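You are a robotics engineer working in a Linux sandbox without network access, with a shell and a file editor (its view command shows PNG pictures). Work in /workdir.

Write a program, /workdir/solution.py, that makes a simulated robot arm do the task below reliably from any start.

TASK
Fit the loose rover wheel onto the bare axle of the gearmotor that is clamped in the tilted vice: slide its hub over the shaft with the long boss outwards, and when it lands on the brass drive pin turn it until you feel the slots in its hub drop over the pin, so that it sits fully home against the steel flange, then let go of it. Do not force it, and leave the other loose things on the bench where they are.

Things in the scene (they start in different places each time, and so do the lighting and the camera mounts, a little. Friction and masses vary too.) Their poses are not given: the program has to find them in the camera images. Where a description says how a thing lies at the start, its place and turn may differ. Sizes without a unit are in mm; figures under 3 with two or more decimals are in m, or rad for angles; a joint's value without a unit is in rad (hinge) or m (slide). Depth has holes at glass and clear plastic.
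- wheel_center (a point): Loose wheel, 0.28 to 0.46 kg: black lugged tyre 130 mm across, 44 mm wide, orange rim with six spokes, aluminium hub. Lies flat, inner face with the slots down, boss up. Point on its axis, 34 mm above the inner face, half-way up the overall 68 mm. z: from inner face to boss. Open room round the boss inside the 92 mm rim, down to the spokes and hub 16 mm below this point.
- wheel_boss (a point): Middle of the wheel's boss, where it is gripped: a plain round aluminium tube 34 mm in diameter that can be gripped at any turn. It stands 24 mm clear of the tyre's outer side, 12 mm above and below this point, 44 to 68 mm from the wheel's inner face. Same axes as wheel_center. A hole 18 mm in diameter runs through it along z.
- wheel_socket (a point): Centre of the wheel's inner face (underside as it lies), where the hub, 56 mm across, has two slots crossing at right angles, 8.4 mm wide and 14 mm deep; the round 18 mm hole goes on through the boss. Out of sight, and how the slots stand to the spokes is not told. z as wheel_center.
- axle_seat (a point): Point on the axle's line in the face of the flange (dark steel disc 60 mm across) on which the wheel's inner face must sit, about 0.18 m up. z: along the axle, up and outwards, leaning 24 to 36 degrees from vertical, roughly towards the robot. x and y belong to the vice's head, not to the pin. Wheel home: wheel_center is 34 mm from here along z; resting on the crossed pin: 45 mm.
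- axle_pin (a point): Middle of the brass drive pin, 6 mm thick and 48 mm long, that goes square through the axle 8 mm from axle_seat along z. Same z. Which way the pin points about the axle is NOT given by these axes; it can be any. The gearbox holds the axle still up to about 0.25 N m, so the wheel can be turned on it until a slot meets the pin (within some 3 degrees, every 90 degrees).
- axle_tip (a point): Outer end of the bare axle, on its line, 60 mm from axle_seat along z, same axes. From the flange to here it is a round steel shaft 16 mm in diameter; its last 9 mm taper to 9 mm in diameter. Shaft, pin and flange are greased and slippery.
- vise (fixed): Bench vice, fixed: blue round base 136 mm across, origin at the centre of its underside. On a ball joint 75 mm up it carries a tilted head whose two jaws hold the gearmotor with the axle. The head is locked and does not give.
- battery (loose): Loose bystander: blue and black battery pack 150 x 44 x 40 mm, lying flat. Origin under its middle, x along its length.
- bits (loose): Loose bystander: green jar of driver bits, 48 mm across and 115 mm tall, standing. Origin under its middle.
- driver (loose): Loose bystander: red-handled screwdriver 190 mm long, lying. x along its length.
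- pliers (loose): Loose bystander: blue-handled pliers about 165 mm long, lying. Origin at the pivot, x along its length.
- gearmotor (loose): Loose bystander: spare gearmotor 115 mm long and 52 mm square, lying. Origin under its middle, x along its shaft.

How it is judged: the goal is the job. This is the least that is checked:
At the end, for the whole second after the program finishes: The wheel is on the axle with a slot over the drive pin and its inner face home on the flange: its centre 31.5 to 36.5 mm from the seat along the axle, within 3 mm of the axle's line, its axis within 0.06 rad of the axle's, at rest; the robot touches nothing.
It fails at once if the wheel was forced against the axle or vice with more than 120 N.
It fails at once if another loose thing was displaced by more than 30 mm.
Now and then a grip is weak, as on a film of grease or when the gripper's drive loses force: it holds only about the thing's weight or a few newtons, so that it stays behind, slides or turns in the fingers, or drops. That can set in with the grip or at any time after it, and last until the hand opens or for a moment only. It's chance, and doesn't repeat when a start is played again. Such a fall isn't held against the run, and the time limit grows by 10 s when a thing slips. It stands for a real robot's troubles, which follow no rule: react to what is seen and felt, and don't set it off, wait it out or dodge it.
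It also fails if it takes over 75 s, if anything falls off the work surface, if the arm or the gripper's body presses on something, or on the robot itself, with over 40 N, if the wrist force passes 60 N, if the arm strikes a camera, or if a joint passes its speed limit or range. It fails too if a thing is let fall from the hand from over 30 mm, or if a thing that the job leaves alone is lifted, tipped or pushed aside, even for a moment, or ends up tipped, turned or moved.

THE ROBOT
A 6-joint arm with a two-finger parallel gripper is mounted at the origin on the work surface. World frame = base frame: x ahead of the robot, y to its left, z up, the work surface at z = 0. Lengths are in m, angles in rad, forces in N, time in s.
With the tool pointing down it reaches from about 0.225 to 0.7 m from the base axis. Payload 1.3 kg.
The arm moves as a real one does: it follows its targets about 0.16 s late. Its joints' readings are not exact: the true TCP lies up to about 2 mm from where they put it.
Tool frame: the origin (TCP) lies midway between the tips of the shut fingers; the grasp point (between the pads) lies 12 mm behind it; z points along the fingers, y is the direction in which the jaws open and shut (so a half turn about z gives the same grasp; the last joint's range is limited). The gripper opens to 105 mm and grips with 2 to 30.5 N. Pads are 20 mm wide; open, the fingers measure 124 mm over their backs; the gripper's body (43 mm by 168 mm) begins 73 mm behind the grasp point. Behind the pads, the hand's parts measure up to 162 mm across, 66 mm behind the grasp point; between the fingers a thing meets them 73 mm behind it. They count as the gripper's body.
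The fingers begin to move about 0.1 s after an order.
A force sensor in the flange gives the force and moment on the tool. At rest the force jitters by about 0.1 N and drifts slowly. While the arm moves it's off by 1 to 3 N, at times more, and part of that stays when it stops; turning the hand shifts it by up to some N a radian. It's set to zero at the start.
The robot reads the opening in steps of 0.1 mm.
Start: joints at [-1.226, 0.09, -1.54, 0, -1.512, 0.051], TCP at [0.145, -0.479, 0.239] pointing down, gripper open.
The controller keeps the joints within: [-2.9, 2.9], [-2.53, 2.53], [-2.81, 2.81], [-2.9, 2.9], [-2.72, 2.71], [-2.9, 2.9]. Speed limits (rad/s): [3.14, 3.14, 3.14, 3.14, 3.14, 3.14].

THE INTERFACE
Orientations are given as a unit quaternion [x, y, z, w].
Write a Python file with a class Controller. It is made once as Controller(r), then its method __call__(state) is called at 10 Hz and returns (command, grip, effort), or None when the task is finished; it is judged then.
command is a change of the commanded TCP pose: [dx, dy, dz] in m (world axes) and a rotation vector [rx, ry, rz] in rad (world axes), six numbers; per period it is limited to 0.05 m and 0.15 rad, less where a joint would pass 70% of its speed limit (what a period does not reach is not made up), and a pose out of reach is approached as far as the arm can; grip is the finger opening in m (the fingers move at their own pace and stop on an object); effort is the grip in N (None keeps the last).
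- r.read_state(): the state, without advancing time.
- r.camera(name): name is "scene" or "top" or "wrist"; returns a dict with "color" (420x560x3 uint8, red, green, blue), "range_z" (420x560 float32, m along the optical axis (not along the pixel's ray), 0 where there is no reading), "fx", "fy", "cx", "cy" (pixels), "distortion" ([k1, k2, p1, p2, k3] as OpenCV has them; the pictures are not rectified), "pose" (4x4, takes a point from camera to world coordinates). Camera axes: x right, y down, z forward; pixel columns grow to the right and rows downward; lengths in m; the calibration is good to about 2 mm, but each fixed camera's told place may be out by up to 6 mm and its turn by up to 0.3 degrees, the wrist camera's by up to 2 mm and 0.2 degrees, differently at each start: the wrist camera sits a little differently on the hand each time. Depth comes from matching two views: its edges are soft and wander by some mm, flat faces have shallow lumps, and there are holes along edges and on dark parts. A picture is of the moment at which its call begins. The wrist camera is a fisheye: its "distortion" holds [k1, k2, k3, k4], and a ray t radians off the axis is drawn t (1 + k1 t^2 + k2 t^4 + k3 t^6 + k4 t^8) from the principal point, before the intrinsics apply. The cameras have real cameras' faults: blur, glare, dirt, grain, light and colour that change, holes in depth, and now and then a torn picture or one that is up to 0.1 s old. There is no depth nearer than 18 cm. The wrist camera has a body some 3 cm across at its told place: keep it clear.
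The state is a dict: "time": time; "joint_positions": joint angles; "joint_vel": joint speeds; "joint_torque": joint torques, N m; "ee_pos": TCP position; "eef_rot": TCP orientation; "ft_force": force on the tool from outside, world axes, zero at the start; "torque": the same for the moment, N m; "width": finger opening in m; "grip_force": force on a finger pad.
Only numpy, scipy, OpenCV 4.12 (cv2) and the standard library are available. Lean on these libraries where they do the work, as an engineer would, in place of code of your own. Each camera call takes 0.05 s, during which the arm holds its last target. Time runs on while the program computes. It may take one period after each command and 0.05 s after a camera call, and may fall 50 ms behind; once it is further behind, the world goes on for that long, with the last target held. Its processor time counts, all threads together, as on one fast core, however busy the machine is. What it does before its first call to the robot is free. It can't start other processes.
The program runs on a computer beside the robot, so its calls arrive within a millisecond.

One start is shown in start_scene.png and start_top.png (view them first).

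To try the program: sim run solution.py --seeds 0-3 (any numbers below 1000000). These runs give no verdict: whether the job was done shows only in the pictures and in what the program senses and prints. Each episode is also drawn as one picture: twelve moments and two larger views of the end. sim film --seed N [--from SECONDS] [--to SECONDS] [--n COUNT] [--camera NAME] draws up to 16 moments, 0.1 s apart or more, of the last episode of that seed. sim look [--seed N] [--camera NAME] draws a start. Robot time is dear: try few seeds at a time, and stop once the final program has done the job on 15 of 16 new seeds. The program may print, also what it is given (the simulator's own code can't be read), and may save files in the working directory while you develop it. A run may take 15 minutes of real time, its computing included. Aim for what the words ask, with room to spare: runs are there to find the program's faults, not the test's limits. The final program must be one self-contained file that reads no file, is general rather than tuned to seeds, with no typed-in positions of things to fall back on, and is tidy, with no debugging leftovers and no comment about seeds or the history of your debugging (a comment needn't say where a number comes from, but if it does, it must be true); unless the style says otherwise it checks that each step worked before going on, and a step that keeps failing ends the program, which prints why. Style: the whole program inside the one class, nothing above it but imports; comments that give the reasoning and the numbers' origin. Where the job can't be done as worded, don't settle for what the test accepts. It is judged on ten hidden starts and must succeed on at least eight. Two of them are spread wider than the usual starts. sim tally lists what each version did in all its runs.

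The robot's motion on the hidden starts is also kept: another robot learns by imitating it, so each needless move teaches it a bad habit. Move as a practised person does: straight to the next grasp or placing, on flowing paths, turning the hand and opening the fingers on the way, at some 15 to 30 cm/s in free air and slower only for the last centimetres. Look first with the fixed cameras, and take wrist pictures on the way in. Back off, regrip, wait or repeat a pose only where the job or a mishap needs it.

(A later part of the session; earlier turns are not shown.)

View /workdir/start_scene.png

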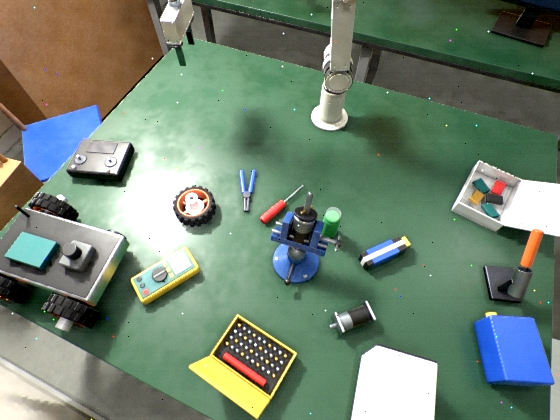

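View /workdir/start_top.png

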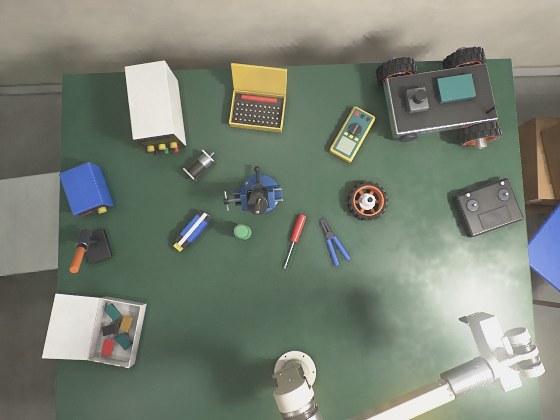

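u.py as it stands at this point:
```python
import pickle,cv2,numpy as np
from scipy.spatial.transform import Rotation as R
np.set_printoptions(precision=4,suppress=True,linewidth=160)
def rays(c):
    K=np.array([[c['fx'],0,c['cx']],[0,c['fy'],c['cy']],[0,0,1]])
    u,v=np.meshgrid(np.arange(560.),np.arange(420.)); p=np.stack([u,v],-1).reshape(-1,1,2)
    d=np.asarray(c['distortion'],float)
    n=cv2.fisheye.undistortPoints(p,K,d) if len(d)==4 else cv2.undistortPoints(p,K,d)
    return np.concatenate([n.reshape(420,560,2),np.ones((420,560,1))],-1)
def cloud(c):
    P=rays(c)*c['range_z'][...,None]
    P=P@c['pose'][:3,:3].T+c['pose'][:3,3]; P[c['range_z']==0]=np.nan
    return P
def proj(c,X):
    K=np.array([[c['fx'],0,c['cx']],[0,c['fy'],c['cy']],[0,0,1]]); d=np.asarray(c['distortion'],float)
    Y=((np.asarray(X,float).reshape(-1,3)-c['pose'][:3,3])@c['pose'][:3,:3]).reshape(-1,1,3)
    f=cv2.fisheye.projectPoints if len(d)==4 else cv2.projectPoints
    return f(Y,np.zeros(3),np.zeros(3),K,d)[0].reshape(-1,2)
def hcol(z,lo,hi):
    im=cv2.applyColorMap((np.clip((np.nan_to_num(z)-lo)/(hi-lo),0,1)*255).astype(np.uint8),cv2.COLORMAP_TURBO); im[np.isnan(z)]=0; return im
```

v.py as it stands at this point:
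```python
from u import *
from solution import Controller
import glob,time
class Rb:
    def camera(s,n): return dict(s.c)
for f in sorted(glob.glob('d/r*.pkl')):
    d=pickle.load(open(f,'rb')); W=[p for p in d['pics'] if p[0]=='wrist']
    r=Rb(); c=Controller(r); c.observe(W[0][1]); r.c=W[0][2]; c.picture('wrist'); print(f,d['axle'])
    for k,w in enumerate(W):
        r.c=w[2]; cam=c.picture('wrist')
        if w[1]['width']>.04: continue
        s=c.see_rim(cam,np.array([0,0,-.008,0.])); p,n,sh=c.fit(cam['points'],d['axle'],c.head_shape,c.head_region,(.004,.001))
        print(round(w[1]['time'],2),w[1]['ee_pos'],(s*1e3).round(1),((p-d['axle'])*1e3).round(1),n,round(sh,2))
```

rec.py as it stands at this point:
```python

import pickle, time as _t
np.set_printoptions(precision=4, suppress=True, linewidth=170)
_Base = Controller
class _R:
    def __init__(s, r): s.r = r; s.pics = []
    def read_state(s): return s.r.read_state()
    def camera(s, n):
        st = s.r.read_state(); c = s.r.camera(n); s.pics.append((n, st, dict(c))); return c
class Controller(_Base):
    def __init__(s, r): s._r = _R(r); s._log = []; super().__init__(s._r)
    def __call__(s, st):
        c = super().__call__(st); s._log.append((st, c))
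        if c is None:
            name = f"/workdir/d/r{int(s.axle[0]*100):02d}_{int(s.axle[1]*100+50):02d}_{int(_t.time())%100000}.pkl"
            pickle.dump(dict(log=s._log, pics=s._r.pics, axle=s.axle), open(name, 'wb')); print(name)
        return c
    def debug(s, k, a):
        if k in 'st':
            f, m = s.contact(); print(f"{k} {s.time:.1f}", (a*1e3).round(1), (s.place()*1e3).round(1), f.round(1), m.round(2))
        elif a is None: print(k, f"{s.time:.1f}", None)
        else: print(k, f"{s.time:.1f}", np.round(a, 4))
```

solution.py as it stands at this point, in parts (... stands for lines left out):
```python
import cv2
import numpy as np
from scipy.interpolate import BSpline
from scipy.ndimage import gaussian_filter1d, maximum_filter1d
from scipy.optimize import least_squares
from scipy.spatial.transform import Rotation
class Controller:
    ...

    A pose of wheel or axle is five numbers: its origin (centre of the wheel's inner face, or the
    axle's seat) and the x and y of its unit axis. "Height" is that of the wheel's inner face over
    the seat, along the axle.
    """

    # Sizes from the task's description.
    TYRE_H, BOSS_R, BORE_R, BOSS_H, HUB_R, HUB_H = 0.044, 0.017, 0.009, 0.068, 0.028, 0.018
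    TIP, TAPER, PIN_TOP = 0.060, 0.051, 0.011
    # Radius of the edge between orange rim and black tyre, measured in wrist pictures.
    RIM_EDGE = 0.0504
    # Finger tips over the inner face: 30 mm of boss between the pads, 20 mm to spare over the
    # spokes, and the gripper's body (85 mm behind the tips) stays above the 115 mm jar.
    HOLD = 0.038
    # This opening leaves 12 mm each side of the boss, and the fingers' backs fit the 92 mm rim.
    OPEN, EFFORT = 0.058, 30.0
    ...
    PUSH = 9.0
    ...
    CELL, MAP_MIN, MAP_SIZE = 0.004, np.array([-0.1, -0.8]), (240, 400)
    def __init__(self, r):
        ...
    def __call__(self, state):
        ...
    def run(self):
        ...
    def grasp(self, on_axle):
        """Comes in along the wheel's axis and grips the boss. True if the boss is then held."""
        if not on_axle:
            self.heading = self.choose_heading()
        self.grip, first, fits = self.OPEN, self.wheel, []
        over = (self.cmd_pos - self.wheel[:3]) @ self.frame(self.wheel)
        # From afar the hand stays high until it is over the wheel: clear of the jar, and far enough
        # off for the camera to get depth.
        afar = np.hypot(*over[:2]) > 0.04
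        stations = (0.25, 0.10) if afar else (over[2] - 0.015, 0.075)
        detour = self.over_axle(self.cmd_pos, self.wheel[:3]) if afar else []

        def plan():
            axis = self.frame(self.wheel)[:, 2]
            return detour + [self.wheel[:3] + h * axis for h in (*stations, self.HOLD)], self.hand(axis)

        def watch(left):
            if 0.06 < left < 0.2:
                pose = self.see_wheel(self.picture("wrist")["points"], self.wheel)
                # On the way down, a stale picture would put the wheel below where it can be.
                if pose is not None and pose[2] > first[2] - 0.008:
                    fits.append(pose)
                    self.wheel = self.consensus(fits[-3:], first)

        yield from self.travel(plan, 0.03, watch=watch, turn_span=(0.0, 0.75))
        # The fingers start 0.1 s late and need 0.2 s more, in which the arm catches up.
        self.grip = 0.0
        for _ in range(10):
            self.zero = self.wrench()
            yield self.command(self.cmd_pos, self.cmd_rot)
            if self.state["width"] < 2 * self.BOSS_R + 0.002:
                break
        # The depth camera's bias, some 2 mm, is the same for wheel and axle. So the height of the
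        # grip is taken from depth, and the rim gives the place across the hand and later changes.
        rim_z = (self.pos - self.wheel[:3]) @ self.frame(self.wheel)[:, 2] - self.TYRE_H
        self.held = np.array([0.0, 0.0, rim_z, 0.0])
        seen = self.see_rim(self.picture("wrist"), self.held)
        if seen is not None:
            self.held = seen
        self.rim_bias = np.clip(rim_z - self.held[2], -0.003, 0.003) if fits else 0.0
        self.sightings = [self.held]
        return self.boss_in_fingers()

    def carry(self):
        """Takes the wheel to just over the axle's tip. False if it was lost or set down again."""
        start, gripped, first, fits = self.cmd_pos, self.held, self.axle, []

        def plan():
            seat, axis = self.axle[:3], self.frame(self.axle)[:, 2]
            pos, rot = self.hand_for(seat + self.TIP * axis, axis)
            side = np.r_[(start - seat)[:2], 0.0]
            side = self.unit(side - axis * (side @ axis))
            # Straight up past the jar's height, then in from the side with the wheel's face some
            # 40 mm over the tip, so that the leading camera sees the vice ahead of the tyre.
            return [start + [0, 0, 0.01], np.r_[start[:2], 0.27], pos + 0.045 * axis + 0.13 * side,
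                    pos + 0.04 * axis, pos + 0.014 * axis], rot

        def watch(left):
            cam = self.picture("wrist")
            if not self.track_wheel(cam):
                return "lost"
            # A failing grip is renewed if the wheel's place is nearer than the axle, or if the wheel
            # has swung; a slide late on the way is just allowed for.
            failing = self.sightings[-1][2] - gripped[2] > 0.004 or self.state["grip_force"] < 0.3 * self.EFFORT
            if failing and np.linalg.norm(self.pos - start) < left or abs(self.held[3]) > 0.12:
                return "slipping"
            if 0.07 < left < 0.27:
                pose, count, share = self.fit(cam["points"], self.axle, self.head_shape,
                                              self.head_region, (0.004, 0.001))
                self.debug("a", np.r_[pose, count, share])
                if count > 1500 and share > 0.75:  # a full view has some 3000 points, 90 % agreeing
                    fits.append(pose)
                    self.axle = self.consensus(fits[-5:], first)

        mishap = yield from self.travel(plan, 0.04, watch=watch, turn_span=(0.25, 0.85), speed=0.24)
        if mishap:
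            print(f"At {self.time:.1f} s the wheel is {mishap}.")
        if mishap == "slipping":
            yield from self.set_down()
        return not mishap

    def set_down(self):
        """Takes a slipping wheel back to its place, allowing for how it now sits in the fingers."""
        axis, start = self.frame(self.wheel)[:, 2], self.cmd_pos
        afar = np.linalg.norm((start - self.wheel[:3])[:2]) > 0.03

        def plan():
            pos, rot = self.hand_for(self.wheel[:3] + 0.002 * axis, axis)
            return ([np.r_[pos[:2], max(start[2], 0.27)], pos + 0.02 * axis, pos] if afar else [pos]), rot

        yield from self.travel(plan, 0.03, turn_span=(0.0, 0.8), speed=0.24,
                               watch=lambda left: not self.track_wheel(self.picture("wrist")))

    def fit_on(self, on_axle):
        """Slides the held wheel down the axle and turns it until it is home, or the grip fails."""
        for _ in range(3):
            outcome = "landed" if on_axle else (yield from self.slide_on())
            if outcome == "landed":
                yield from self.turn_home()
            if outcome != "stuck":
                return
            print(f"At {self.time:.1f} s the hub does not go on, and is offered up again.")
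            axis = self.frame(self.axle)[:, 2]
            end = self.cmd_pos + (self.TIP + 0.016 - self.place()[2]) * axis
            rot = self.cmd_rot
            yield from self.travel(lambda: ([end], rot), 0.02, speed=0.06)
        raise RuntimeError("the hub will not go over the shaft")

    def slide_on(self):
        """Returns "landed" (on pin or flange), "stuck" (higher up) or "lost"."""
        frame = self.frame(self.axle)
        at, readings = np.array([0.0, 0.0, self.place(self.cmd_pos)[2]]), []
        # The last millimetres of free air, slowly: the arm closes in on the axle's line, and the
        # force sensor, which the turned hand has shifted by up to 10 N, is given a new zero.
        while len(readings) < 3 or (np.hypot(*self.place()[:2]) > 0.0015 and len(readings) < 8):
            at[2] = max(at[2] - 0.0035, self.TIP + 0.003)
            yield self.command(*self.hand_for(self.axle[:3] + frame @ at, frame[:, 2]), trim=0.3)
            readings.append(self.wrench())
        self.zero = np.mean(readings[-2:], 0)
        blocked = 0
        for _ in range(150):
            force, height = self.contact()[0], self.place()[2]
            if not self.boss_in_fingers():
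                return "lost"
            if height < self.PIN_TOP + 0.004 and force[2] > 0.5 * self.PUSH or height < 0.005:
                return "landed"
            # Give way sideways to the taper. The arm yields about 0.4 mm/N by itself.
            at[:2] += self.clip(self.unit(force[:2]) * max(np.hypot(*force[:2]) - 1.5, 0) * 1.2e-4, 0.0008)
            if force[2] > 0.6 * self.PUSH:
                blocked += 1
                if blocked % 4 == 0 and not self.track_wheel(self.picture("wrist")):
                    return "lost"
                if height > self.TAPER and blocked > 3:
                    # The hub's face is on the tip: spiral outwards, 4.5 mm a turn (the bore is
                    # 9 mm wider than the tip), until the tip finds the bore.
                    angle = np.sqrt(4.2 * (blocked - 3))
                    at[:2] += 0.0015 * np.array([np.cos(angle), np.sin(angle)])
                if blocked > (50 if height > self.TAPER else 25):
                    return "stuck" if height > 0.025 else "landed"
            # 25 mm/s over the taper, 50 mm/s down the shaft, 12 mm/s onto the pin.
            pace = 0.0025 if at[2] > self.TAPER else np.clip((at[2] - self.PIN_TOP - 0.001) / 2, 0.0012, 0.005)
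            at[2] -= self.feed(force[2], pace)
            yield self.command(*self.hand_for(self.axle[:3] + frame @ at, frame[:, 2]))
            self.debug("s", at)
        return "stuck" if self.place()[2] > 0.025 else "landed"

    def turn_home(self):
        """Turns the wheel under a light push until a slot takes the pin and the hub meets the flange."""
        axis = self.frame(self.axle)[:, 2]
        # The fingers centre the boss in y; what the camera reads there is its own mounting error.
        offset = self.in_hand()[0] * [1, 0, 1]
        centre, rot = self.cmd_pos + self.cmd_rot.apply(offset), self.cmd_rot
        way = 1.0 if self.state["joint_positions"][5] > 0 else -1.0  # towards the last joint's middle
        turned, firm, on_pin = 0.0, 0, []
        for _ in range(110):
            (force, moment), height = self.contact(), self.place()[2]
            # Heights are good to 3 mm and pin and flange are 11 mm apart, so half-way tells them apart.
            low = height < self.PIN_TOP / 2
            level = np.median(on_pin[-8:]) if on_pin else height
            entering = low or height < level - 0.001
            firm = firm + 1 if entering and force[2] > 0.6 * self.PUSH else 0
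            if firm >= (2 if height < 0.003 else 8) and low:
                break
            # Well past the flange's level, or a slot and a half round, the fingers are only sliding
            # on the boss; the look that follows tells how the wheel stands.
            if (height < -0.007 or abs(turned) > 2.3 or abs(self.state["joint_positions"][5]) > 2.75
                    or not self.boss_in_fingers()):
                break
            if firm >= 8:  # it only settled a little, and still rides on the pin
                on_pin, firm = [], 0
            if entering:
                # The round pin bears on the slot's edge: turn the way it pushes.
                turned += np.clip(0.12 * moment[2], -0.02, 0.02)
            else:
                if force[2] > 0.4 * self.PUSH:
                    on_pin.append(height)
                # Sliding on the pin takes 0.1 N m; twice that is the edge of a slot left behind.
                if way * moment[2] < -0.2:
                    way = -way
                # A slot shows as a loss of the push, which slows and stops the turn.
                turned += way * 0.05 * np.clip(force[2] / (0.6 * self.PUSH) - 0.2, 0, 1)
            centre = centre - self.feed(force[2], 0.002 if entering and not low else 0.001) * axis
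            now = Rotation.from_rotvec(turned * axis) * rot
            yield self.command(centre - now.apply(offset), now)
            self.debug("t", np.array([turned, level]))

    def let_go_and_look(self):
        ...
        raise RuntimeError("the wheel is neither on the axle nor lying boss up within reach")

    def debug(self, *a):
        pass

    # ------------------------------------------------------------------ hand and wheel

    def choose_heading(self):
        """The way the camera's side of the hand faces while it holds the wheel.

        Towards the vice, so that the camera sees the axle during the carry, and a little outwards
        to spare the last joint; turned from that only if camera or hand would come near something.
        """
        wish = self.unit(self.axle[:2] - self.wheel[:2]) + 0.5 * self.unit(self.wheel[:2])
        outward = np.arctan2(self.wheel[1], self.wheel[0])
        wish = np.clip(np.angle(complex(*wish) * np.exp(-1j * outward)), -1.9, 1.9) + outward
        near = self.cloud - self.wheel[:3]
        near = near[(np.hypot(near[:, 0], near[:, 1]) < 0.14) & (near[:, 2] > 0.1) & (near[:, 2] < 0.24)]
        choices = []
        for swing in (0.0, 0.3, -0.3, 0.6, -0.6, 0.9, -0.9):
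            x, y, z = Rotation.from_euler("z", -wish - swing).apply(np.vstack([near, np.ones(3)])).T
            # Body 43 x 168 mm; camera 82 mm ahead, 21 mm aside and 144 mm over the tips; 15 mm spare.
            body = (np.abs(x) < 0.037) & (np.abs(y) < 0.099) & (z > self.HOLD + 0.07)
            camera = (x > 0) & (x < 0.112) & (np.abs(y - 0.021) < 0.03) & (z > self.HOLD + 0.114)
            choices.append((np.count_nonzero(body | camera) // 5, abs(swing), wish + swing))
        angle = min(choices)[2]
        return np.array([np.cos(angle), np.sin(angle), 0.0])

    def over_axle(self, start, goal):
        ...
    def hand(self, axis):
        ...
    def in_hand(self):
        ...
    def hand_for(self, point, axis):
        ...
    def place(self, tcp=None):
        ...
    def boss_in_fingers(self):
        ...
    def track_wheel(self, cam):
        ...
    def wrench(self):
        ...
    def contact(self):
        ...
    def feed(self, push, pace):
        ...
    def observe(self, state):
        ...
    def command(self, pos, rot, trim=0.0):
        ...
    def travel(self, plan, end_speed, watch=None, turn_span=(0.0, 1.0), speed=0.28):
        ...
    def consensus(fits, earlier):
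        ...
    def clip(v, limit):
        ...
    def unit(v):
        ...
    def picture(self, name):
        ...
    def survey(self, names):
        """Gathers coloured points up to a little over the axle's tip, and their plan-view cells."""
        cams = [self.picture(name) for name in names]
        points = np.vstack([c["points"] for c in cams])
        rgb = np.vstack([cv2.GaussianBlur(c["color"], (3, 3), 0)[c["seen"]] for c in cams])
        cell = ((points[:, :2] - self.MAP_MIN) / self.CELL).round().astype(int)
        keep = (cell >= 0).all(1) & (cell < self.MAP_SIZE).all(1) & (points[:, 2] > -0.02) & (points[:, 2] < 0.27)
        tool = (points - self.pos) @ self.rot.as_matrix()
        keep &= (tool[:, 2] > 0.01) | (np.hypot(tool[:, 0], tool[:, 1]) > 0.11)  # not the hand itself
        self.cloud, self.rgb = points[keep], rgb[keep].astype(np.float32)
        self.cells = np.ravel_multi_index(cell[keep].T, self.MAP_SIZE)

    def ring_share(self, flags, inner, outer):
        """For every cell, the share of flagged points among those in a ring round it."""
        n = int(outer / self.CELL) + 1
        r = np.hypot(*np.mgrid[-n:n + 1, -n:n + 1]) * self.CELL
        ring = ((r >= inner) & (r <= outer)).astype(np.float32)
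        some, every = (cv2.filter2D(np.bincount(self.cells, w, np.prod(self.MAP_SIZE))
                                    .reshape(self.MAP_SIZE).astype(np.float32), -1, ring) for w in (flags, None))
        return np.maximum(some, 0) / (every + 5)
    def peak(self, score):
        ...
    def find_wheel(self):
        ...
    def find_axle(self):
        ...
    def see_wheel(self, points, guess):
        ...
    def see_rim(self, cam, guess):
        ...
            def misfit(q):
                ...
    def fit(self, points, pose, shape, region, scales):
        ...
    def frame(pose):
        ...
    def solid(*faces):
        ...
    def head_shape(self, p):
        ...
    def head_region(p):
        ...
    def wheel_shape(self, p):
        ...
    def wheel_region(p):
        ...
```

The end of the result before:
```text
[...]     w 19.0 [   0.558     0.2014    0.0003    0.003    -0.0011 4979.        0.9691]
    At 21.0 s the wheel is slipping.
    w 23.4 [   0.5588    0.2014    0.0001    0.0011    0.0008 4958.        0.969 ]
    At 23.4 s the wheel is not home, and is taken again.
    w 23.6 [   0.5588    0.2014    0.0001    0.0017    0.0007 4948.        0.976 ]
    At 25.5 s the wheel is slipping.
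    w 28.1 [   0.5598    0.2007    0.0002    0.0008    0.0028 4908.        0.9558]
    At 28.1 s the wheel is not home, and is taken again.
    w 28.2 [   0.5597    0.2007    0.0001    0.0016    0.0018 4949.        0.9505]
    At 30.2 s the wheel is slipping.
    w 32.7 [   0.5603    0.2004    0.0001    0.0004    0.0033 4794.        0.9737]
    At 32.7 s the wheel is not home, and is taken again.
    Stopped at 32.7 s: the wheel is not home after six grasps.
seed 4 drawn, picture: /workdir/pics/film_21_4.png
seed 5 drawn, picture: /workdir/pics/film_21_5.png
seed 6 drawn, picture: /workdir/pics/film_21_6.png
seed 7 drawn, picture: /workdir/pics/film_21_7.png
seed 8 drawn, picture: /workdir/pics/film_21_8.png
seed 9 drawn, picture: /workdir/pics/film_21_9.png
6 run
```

```bash
cd /workdir; sed -n '/^seed 9:/,$p' o.txt | grep -E '^    (h|At)' | head -90; for s in 4 5 6 7 8; do sed -n "/^seed $s:/,/pkl/p" o.txt | grep '^    t' | sed -n '1p;$p'; done;  sed -n "/^seed 6:/,/pkl/p" o.txt | grep '^    [st]'; ls -la d/r*
```

View /workdir/pics/film_21_9.png

```text
    h 5.0 [-0.0014  0.003  -0.0075  0.0101]
    h 5.2 [-0.0013  0.003  -0.0078  0.0095]
    h 5.3 [-0.0013  0.003  -0.0077  0.0072]
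    h 5.5 [-0.0013  0.003  -0.0078  0.0088]
    h 5.6 [-0.0019  0.0029 -0.0074 -0.1974]
    h 5.8 [-0.002   0.0029 -0.0072 -0.1922]
    At 5.8 s the wheel is slipping.
    h 5.9 [-0.0022  0.0028 -0.0072 -0.1887]
    h 6.1 [-0.0022  0.0029 -0.0071 -0.1934]
    h 6.2 [-0.0021  0.0029 -0.0071 -0.1939]
    h 6.4 [-0.0021  0.0029 -0.0071 -0.1951]
    h 6.5 [-0.0021  0.0029 -0.0073 -0.1922]
    h 6.7 [-0.0021  0.0029 -0.0072 -0.1928]
    h 6.8 [-0.0021  0.003  -0.0072 -0.194 ]
    h 7.0 [-0.0021  0.003  -0.0072 -0.1928]
    At 8.3 s the wheel is not home, and is taken again.
    h 9.7 [-0.0016  0.003  -0.0077  0.0092]
    h 9.8 [-0.0015  0.003  -0.008   0.008 ]
    h 10.0 [-0.0016  0.003  -0.0079  0.0065]
    h 10.1 [-0.0015  0.003  -0.008   0.006 ]
    h 10.3 [-0.0019  0.0029 -0.0078 -0.1257]
    h 10.4 [-0.002   0.0029 -0.0077 -0.12  ]
    h 10.6 [-0.0021  0.0029 -0.0076 -0.1155]
    h 10.7 [-0.0021  0.0028 -0.0076 -0.1137]
    h 10.9 [-0.0021  0.0028 -0.0076 -0.1144]
    h 11.0 [-0.0021  0.0028 -0.0075 -0.1195]
    h 11.2 [-0.0021  0.0028 -0.0074 -0.1248]
    h 11.3 [-0.0022  0.0029 -0.0073 -0.1279]
    At 11.3 s the wheel is slipping.
    h 11.5 [-0.0021  0.0029 -0.0072 -0.1279]
    h 11.6 [-0.0022  0.0029 -0.0073 -0.1208]
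    h 11.8 [-0.0021  0.0028 -0.0074 -0.1226]
    h 11.9 [-0.0021  0.0028 -0.0074 -0.1217]
    h 12.1 [-0.0022  0.0028 -0.0074 -0.1204]
    h 12.2 [-0.0022  0.0028 -0.0075 -0.1157]
    h 12.4 [-0.0022  0.0028 -0.0075 -0.1172]
    h 12.5 [-0.0022  0.0029 -0.0074 -0.1176]
    h 12.7 [-0.0021  0.0029 -0.0076 -0.1184]
    h 12.8 [-0.0021  0.0029 -0.0077 -0.1176]
    h 13.0 [-0.0021  0.003  -0.0076 -0.1186]
    h 13.1 [-0.0021  0.003  -0.0076 -0.1194]
    h 13.3 [-0.0021  0.0029 -0.0076 -0.1187]
    At 14.6 s the wheel is not home, and is taken again.
    h 16.0 [-0.0014  0.003  -0.006   0.0088]
    h 16.1 [-0.0013  0.003  -0.0063  0.0098]
    h 16.3 [-0.0013  0.003  -0.0062  0.0076]
    h 16.4 [-0.0013  0.003  -0.0062  0.0045]
    h 16.6 [-0.0025  0.0029 -0.001  -0.2943]
    At 16.6 s the wheel is slipping.
    h 16.7 [-0.0022  0.0029 -0.0002 -0.235 ]
    h 16.9 [-0.0022  0.003  -0.     -0.2411]
    h 17.0 [-0.0025  0.003   0.     -0.2264]
    h 17.2 [-0.0044  0.003   0.0016 -0.093 ]
    h 17.3 [-0.0044  0.003   0.0016 -0.0923]
    h 17.5 [-0.0043  0.003   0.0014 -0.0865]
    h 17.6 [-0.0044  0.003   0.0016 -0.0891]
    At 18.9 s the wheel is not home, and is taken again.
    h 20.2 [-0.0014  0.0031 -0.0053  0.0108]
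    h 20.4 [-0.0012  0.003  -0.004   0.0192]
    h 20.5 [-0.0014  0.003  -0.0024  0.0014]
    h 20.7 [-0.0014  0.0031 -0.0025  0.002 ]
    h 20.8 [-0.003   0.0029 -0.0021 -0.194 ]
    h 21.0 [-0.0031  0.0028 -0.0021 -0.1847]
    At 21.0 s the wheel is slipping.
    h 21.1 [-0.0032  0.0028 -0.0021 -0.1816]
    h 21.3 [-0.0032  0.0028 -0.0019 -0.1877]
    h 21.4 [-0.0032  0.0029 -0.0019 -0.1874]
    h 21.6 [-0.0032  0.0029 -0.0021 -0.1832]
    h 21.7 [-0.0032  0.0029 -0.0022 -0.1847]
    h 21.9 [-0.0032  0.0029 -0.0022 -0.1829]
    h 22.0 [-0.0032  0.0029 -0.0021 -0.1825]
    h 22.2 [-0.0032  0.0029 -0.0021 -0.1828]
    At 23.4 s the wheel is not home, and is taken again.
    h 24.8 [-0.0018  0.003  -0.0075  0.0095]
    h 24.9 [-0.0017  0.003  -0.0078  0.0079]
    h 25.1 [-0.0017  0.003  -0.0078  0.0077]
    h 25.2 [-0.0016  0.003  -0.0078  0.0061]
    h 25.4 [-0.0027  0.0029 -0.0073 -0.2422]
    h 25.5 [-0.0027  0.0028 -0.0072 -0.2323]
    At 25.5 s the wheel is slipping.
    h 25.7 [-0.0028  0.0028 -0.0072 -0.2296]
    h 25.8 [-0.0028  0.0029 -0.007  -0.2361]
    h 26.0 [-0.0028  0.0029 -0.007  -0.2374]
    h 26.1 [-0.0028  0.0029 -0.0071 -0.2345]
    h 26.3 [-0.0028  0.0029 -0.0072 -0.2306]
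    h 26.4 [-0.0028  0.0029 -0.0072 -0.2365]
    h 26.6 [-0.0028  0.0029 -0.0072 -0.2372]
    h 26.7 [-0.0028  0.003  -0.0072 -0.2359]
    At 28.1 s the wheel is not home, and is taken again.
    h 29.4 [-0.0018  0.003  -0.0083  0.0099]
    t 8.8 [-50.   10.7] [-0.8 -0.2 10.7] [ 3.8  3.5 10.1] [ 0.39 -0.64  0.04]
    t 10.8 [-594.5   10.6] [-0.1  0.7 -0.1] [5.  4.  9.3] [ 0.23 -0.67  0.01]
    t 8.8 [-50.   10.7] [-0.2  0.  10.6] [ 2.4 -0.4 12.3] [-0.06 -0.74  0.04]
    t 10.5 [-418.7   10.6] [ 0.7  1.1 -0.1] [ 3.3 -0.9  9.3] [-0.09 -0.62  0.01]
    t 9.5 [36.6  9.3] [ 0.1 -0.5  9.2] [ 4.8  1.1 13.4] [ 0.2  -0.86 -0.05]
    t 11.4 [431.5   9. ] [ 0.2  0.5 -1.6] [ 8.5  1.2 14. ] [ 0.37 -1.24 -0.03]
    t 10.1 [44.2 10.1] [-0.4 -0.4 10. ] [ 2.5  0.7 10.2] [ 0.28 -0.51 -0.04]
    t 13.4 [1187.   10.] [-1.5  0.4 -0.7] [4.  8.1 8.7] [ 1.3  -0.37 -0.02]
    t 10.5 [50. 10.] [0.3 0.1 9.9] [ 2.4 -1.8 18.3] [-0.39 -0.19 -0.06]
    t 13.4 [938.1  10. ] [ 0.3  1.1 -0.7] [ 1.9  3.9 13.2] [ 0.53 -0.73  0.02]
    s 7.7 [ 0.  0. 61.] [-0.1 -0.8 65.1] [-0.2 -0.6  0.9] [-0.02 -0.03 -0.01]
    s 7.8 [ 0.   0.  58.5] [ 0.1 -0.7 61.8] [ 0.3 -0.6  0.4] [-0.01 -0.   -0.03]
    s 7.9 [ 0.  0. 56.] [ 0.1 -0.6 59.1] [-0.3  0.1  0.4] [0.   0.01 0.  ]
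    s 8.0 [ 0.   0.  53.5] [ 0.  -0.6 56.5] [0.6 0.1 0.6] [ 0.02 -0.02  0.01]
    s 8.1 [ 0.  0. 51.] [ 0.1 -0.6 54. ] [0.6 0.5 1.1] [ 0.04 -0.03  0.04]
    s 8.2 [ 0.  0. 46.] [ 0.  -0.7 51.2] [ 0.2 -0.3  0.4] [0.01 0.01 0.02]
    s 8.3 [ 0.  0. 41.] [-0.  -0.8 47.3] [ 0.3 -0.2  1.4] [ 0.01 -0.   -0.  ]
    s 8.4 [ 0.  0. 36.] [ 0.1 -0.7 42.5] [ 0.3 -1.6  1. ] [-0.01  0.   -0.02]
    s 8.5 [ 0. -0. 31.] [ 0.2 -0.6 37.5] [ 0.6 -0.6  1.1] [-0.01  0.01  0.  ]
    s 8.6 [ 0. -0. 26.] [ 0.3 -0.5 32.5] [ 0.7 -0.3  0.9] [-0.01 -0.06 -0.02]
    s 8.7 [ 0. -0. 21.] [ 0.3 -0.5 27.5] [ 0.2 -0.   1.2] [-0.01 -0.08  0.  ]
    s 8.8 [ 0.  -0.  16.5] [ 0.3 -0.5 22.5] [ 0.8 -0.4  0.7] [ 0.03 -0.07 -0.  ]
    s 8.9 [ 0.  -0.  14.2] [ 0.3 -0.5 18. ] [ 1.  -0.5  0.8] [-0.01 -0.06  0.01]
    s 9.0 [ 0. -0. 13.] [ 0.3 -0.4 14.9] [-0.2 -1.1  0.6] [-0.02 -0.04 -0.01]
    s 9.1 [ 0.  -0.  11.8] [ 0.3 -0.4 13. ] [ 0.6 -0.3  0.2] [ 0.01 -0.06  0.  ]
    s 9.2 [ 0.  -0.  10.6] [ 0.3 -0.5 11.6] [0.9 0.7 0.5] [ 0.01 -0.11  0.06]
    s 9.3 [ 0.  -0.   9.4] [ 0.3 -0.5 10.4] [0.6 0.5 0.1] [ 0.02 -0.09  0.05]
    s 9.4 [ 0.  -0.   8.2] [ 0.2 -0.5  9.3] [1.8 0.7 5. ] [ 0.06 -0.37  0.04]
    t 9.5 [36.6  9.3] [ 0.1 -0.5  9.2] [ 4.8  1.1 13.4] [ 0.2  -0.86 -0.05]
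    t 9.6 [86.6  9.3] [ 0.1 -0.5  9.1] [ 6.5 -0.2 16.3] [ 0.01 -1.18 -0.08]
    t 9.7 [136.6   9.2] [ 0.  -0.5  9.1] [ 8.5 -2.2 16.2] [-0.23 -1.31 -0.15]
    t 9.8 [186.6   9.2] [ 0.  -0.4  9.1] [ 8.4 -1.1 17.5] [-0.16 -1.49 -0.13]
    t 9.9 [236.6   9.1] [-0.  -0.3  9. ] [10.1 -1.9 18. ] [-0.13 -1.59 -0.16]
    t 10.0 [286.6   9.1] [-0.  -0.2  9. ] [ 8.6 -1.8 14.6] [-0.24 -1.44 -0.13]
    t 10.1 [336.6   9.1] [ 0.  -0.1  8.9] [ 6.4 -1.9 11.1] [-0.32 -1.26 -0.05]
    t 10.2 [386.6   9.1] [0.1 0.1 8.7] [5.1 0.4 4.9] [ 0.04 -0.79 -0.02]
    t 10.3 [422.2   9.1] [0.2 0.3 8.6] [4.9 0.4 1.8] [ 0.1  -0.52 -0.01]
    t 10.4 [428.9   9. ] [0.2 0.4 8.5] [4.  0.1 1. ] [ 0.06 -0.41  0.  ]
    t 10.5 [428.9   9. ] [0.2 0.6 8.1] [ 2.8 -0.5  0.9] [ 0.08 -0.28 -0.01]
    t 10.6 [428.9   9. ] [0.2 0.6 7.3] [ 2.9 -0.2  1.5] [ 0.07 -0.32 -0.01]
    t 10.7 [427.6   9. ] [0.2 0.6 6.2] [3.6 0.5 1.7] [ 0.12 -0.32 -0.  ]
    t 10.8 [427.1   9. ] [0.2 0.6 4.6] [2.9 0.5 0.8] [ 0.12 -0.27  0.  ]
    t 10.9 [427.3   9. ] [0.2 0.6 2.8] [2.5 0.6 1.3] [ 0.1  -0.19  0.01]
    t 11.0 [428.6   9. ] [0.2 0.6 1.3] [2.5 0.  1.8] [ 0.09 -0.13 -0.02]
    t 11.1 [426.7   9. ] [0.3 0.6 0.2] [1.8 0.6 1. ] [ 0.08 -0.09  0.01]
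    t 11.2 [428.   9.] [ 0.3  0.6 -0.8] [1.3 0.3 0.4] [ 0.09 -0.04  0.03]
    t 11.3 [431.7   9. ] [ 0.2  0.5 -1.5] [4.2 0.1 7. ] [ 0.14 -0.58 -0.  ]
    t 11.4 [431.5   9. ] [ 0.2  0.5 -1.6] [ 8.5  1.2 14. ] [ 0.37 -1.24 -0.03]
-rw-r--r-- 1 agent agent 39605387 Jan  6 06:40 d/r53_56_17645.pkl
-rw-r--r-- 1 agent agent 49500257 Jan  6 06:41 d/r54_56_17697.pkl
-rw-r--r-- 1 agent agent 67108864 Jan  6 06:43 d/r55_52_17801.pkl
-rw-r--r-- 1 agent agent 47835269 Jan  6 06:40 d/r58_44_17650.pkl
-rw-r--r-- 1 agent agent 44558912 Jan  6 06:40 d/r62_66_17652.pkl
-rw-r--r-- 1 agent agent 47837096 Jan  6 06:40 d/r64_49_17649.pkl
```

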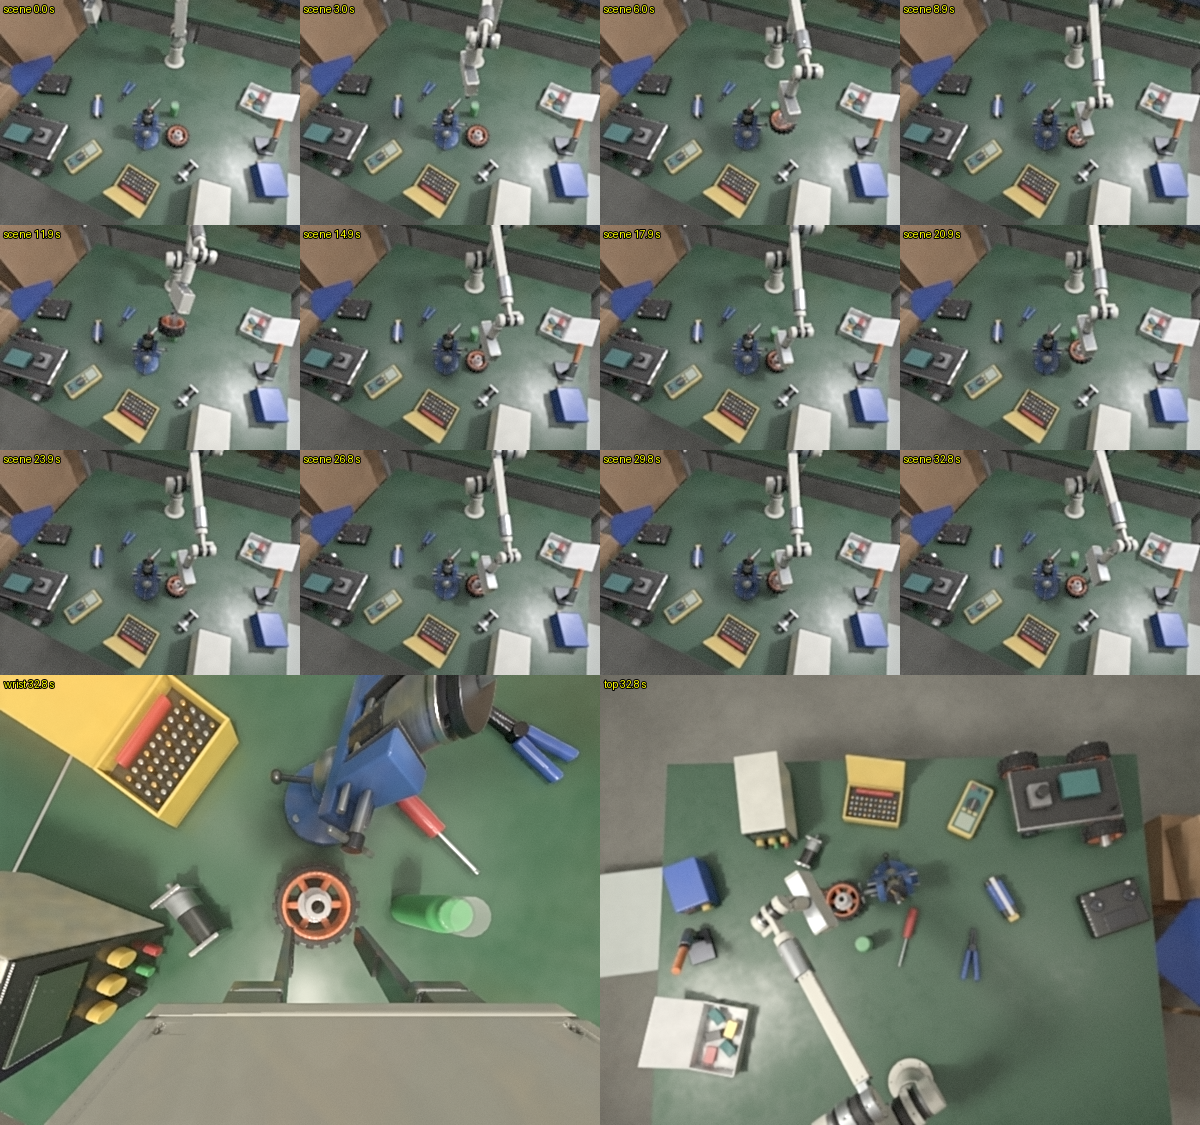

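```bash
cd /workdir; rm d/r55_52*; cat > v.py <<'E'
from u import *
from solution import Controller
import glob
out=[]
for f in sorted(glob.glob('d/r*.pkl')):
    d=pickle.load(open(f,'rb')); A=np.vstack([cloud(p[2]).reshape(-1,3) for p in d['pics'] if p[0]=='wrist']); A=A[A[:,2]>.06]
    L=(A-d['axle'][:3])@Controller.frame(d['axle']); L=L[(abs(L[:,0])<.1)&(abs(L[:,1])<.14)&(L[:,2]<-.02)]
    row=[]
    for a,b,o in((0,1,0),(1,2,.07)):
        H=np.histogram2d(-(L[:,b]+o),L[:,a],bins=280,range=[[-.14,.14]]*2)[0]
        im=cv2.cvtColor((255*np.clip(H/2,0,1)).astype(np.uint8),cv2.COLOR_GRAY2BGR); im[::20,:,2]=150; im[:,::20,2]=150; row.append(im)
    out.append(np.vstack(row))
cv2.imwrite('a.png',np.hstack(out))
E
python3 v.py
```

View /workdir/a.png

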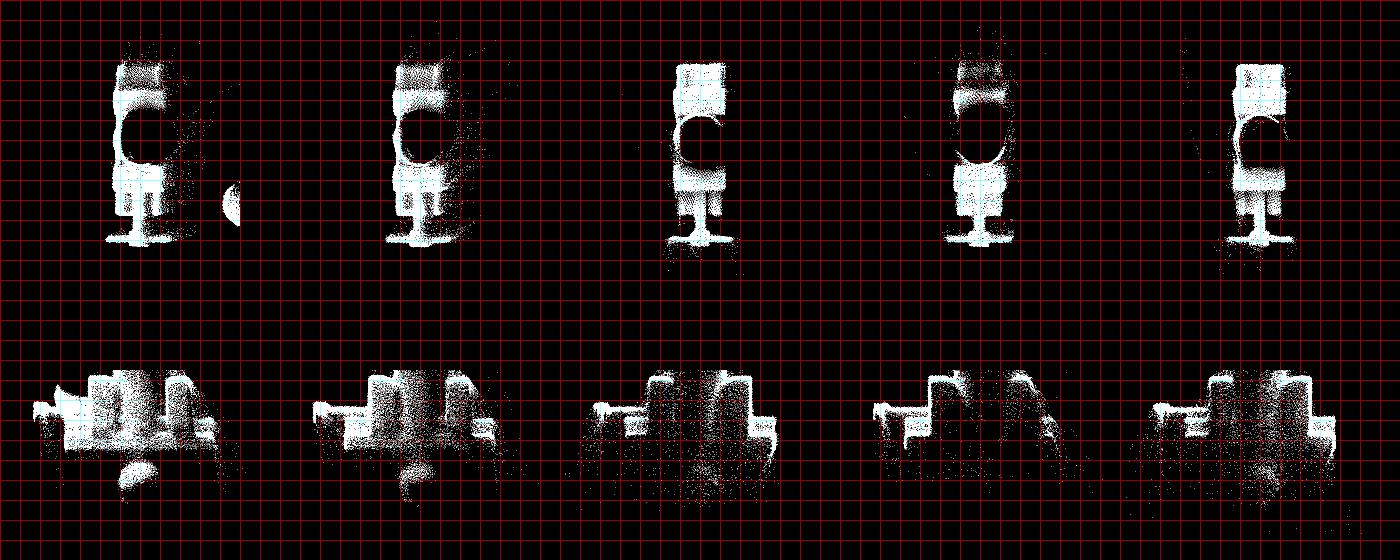

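```bash
cd /workdir; cat > ed.py <<'E'
s=open('solution.py').read()
def rep(a,b):
    global s
    assert s.count(a)==1,(s.count(a),a)
    s=s.replace(a,b)
def between(a,b,new):
    global s
    i=s.index(a); j=s.index(b,i); s=s[:i]+new+s[j:]
def save(): open('solution.py','w').write(s)
E
python3 - <<'E'
from ed import *
rep('''            self.heading = self.choose_heading()
''','''            near = self.obstacles()
            self.heading, self.sidestep = self.choose_heading(near), self.choose_sidestep(near)
''')
between("            # Straight up past the jar","        def watch(left):\n            cam",'''            # Up past the height of jar and handle, then in from the side with the wheel's face some
            # 40 mm over the tip, so that the leading camera sees the vice ahead of the tyre.
            return self.lift(start) + [pos + 0.045 * axis + 0.13 * side, pos + 0.04 * axis, pos + 0.014 * axis], rot

''')
rep("turn_span=(0.25, 0.85)","turn_span=(0.33, 0.85)")
between("        afar = np.linalg.norm((start - self.wheel","    def fit_on(",'''
        def plan():
            pos, rot = self.hand_for(self.wheel[:3] + 0.002 * axis, axis)
            low, top = self.lift(pos)
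            return ([top, low] if start[2] > 0.17 else [low] if start[2] > low[2] else []) + [pos], rot

        yield from self.travel(plan, 0.03, turn_span=(0.0, 0.6), speed=0.24,
                               watch=lambda left: not self.track_wheel(self.picture("wrist")))

    def lift(self, pos):
        """Control points of the way up from the wheel's place."""
        return [pos + np.r_[self.sidestep, 0.03], np.r_[pos[:2] + self.sidestep, 0.27]]

''')
rep('''    def choose_heading(self):''','''    def obstacles(self):
        """Points of the other things near the wheel, from the wheel's origin."""
        # Thin parts of the vice hardly show from afar, so they are added as measured in wrist depth:
        # the screw's cross-bar, 107 mm to one side of the axle, and the two ends of the jaws' bed.
        parts = [(x * width, y, z) for x in np.linspace(-1, 1, 9) for width, y, z in
                 ((0.035, -0.107, -0.058), (0.035, -0.107, -0.075), (0.025, -0.076, -0.1), (0.025, 0.076, -0.1))]
        near = np.vstack([self.cloud, self.clear, self.axle[:3] + parts @ self.frame(self.axle).T]) - self.wheel[:3]
        r, z = np.hypot(near[:, 0], near[:, 1]), near[:, 2]
        return near[(r < 0.14) & (z > 0.02) & (z < 0.24) & ((r > 0.078) | (z > 0.09))]

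    def choose_sidestep(self, near):
        """The small sideways part of the lift that keeps the tyre 20 mm from things, if it needs one."""
        steps = np.mgrid[-4:5, -4:5].reshape(2, -1).T * 0.01
        cost = 0.05 * (steps ** 2).sum(1)
        for raised in np.arange(0.02, 0.15, 0.02):
            beside = near[(near[:, 2] > raised - 0.005) & (near[:, 2] < raised + self.TYRE_H + 0.01), :2]
            centres = steps * (1 - np.exp(-raised / 0.035))  # how the lift's curve takes up the sidestep
            gap = np.linalg.norm(centres[:, None] - beside, axis=2).min(1, initial=1.0) - self.TYRE_R
            cost += np.maximum(0.02 - gap, 0) ** 2
        return steps[cost.argmin()]

    def choose_heading(self, near):''')
between("        near = self.cloud - self.wheel[:3]\n","        choices = []","")
rep("    TYRE_H, BOSS_R, BORE_R, BOSS_H, HUB_R, HUB_H = 0.044, 0.017, 0.009, 0.068, 0.028, 0.018\n","    TYRE_R, TYRE_H, HUB_R, HUB_H = 0.065, 0.044, 0.028, 0.018\n    BOSS_R, BORE_R, BOSS_H, JAR_H = 0.017, 0.009, 0.068, 0.115\n")
rep('''        self.cells = np.ravel_multi_index(cell[keep].T, self.MAP_SIZE)
''','''        self.cells = np.ravel_multi_index(cell[keep].T, self.MAP_SIZE)
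        # The jar gives no depth. Any hole in the top view 9 pixels wide (the jar is 16) and not on
        # something dark is taken as a column of its height.
        top = cams[names.index("top")]
        hole = (~top["seen"] & (top["color"][..., 1] > 70)).astype(np.uint8)
        hole = cv2.morphologyEx(hole, cv2.MORPH_OPEN, cv2.getStructuringElement(cv2.MORPH_ELLIPSE, (9, 9)))
        rays, eye = self.rays["top"][hole > 0] @ top["pose"][:3, :3].T, top["pose"][:3, 3]
        lids = eye + rays * (self.JAR_H - eye[2]) / rays[:, 2:]
        self.clear = np.vstack([lids, lids - [0, 0, self.JAR_H / 2]])
''')
rep('''                # Sliding on the pin takes 0.1 N m; twice that is the edge of a slot left behind.
                if way * moment[2] < -0.2:''','''                # Sliding on the pin takes about 0.009 N m per N of push; clearly more than that is
                # the edge of a slot that lies the other way.
                if way * moment[2] < -0.08 - 0.012 * max(force[2], 0):''')
rep("0.002 if entering and not low else 0.001)","0.0018 if on_pin and not low else 0.001)")
rep("0.0012, 0.005)","0.001, 0.005)"); rep("12 mm/s onto","10 mm/s onto")
rep("* 5e-5,","* 7e-5,")
save()
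E
sed -i "s/pics=s._r.pics,/pics=s._r.pics[:34],/" rec.py
cat > v.py <<'E'
from u import *
from solution import Controller
import glob
class Rb:
    def __init__(s,d): s.d=d
    def camera(s,n): return dict(s.d[n])
st=pickle.load(open('d/c0.pkl','rb'))['st']
for f in sorted(glob.glob('d/[cr]*.pkl')):
    d=pickle.load(open(f,'rb'))
    if 'pics' in d: d={p[0]:p[2] for p in d['pics'][:2]}
    c=Controller(Rb(d)); c.observe(st); c.survey(('top','scene')); c.axle=c.find_axle(); w=c.wheel=c.find_wheel(); n=c.obstacles()
    m=c.clear[:len(c.clear)//2]; m=m[(m[:,0]>.3)&(m[:,0]<.6)&(abs(m[:,1])<.3)]
    print(f,w[:2],len(n),c.choose_sidestep(n),c.choose_heading(n),'jar',len(m),np.median(m,0))
    for dy in (.174,.16):
        c.wheel=np.r_[c.axle[:2]+[0,dy],0,0,0]; n=c.obstacles(); print('      hypothetical',len(n),c.choose_sidestep(n),c.choose_heading(n))
E
python3 v.py
```

```text
d/c0.pkl [ 0.463  -0.3067] 26 [0.01 0.01] [0.7215 0.6925 0.    ] jar 273 [0.4743 0.1082 0.115 ]
      hypothetical 1631 [0. 0.] [ 0.4981 -0.8671  0.    ]
      hypothetical 1879 [0.   0.01] [ 0.4972 -0.8676  0.    ]
d/c1.pkl [0.5164 0.3834] 0 [0. 0.] [ 0.5888 -0.8083  0.    ] jar 171 [0.4074 0.1879 0.115 ]
      hypothetical 1250 [0.   0.02] [ 0.4934 -0.8698  0.    ]
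      hypothetical 1391 [0.   0.04] [ 0.4917 -0.8708  0.    ]
d/c2.pkl [ 0.4866 -0.315 ] 6 [0. 0.] [0.8105 0.5857 0.    ] jar 171 [0.4384 0.1514 0.115 ]
      hypothetical 438 [-0.01  0.  ] [ 0.481  -0.8767  0.    ]
      hypothetical 655 [0.   0.02] [ 0.4784 -0.8782  0.    ]
d/c3.pkl [ 0.5775 -0.3174] 5 [0.01 0.01] [0.639  0.7692 0.    ] jar 165 [0.4096 0.1112 0.115 ]
      hypothetical 610 [-0.01  0.  ] [ 0.4858 -0.8741  0.    ]
      hypothetical 760 [0.   0.02] [ 0.4836 -0.8753  0.    ]
d/c4.pkl [ 0.6205 -0.3301] 79 [0.   0.01] [0.4662 0.8847 0.    ] jar 162 [0.4673 0.157  0.115 ]
      hypothetical 1652 [0.   0.04] [ 0.4869 -0.8735  0.    ]
      hypothetical 1910 [-0.04  0.04] [ 0.4846 -0.8747  0.    ]
d/c5.pkl [0.5307 0.2632] 419 [0.01 0.  ] [ 0.5327 -0.8463  0.    ] jar 193 [0.4793 0.1239 0.115 ]
      hypothetical 1344 [0.   0.01] [ 0.4971 -0.8677  0.    ]
      hypothetical 2023 [-0.01  0.02] [ 0.2171 -0.9762  0.    ]
d/c6.pkl [ 0.5553 -0.3974] 6 [0.   0.01] [0.5692 0.8222 0.    ] jar 171 [0.4353 0.1345 0.115 ]
      hypothetical 827 [0.   0.02] [ 0.4779 -0.8784  0.    ]
      hypothetical 1128 [-0.01  0.03] [ 0.4749 -0.88    0.    ]
d/c7.pkl [0.4709 0.4043] 30 [ 0.01 -0.02] [ 0.8737 -0.4864  0.    ] jar 171 [0.4175 0.0893 0.115 ]
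      hypothetical 2117 [-0.02  0.01] [ 0.4999 -0.8661  0.    ]
      hypothetical 2236 [-0.02  0.03] [ 0.4996 -0.8662  0.    ]
d/r53_56_17645.pkl [0.5315 0.2632] 378 [0. 0.] [ 0.5329 -0.8462  0.    ] jar 161 [0.4795 0.1267 0.115 ]
      hypothetical 1350 [0.   0.01] [ 0.497  -0.8678  0.    ]
      hypothetical 1986 [0.   0.03] [ 0.217  -0.9762  0.    ]
d/r54_56_17697.pkl [0.5203 0.4329] 0 [0. 0.] [ 0.5827 -0.8127  0.    ] jar 177 [0.4542 0.096  0.115 ]
      hypothetical 990 [0.   0.03] [ 0.4962 -0.8682  0.    ]
      hypothetical 1439 [-0.03  0.04] [ 0.4949 -0.869   0.    ]
d/r58_44_17650.pkl [ 0.556 -0.397] 7 [0.   0.01] [0.5658 0.8245 0.    ] jar 170 [0.4352 0.1346 0.115 ]
      hypothetical 866 [0.   0.02] [ 0.4777 -0.8785  0.    ]
      hypothetical 1187 [-0.01  0.03] [ 0.4747 -0.8801  0.    ]
d/r62_66_17652.pkl [0.4706 0.4047] 11 [0.01 0.  ] [ 0.8728 -0.4881  0.    ] jar 184 [0.4152 0.089  0.115 ]
      hypothetical 2042 [-0.02  0.01] [ 0.4999 -0.8661  0.    ]
      hypothetical 2182 [-0.03  0.02] [ 0.4997 -0.8662  0.    ]
d/r64_49_17649.pkl [ 0.576  -0.3184] 2 [0.01 0.01] [0.6418 0.7668 0.    ] jar 167 [0.4096 0.1113 0.115 ]
      hypothetical 639 [-0.01  0.  ] [ 0.4857 -0.8741  0.    ]
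      hypothetical 786 [0.   0.02] [ 0.4834 -0.8754  0.    ]
```

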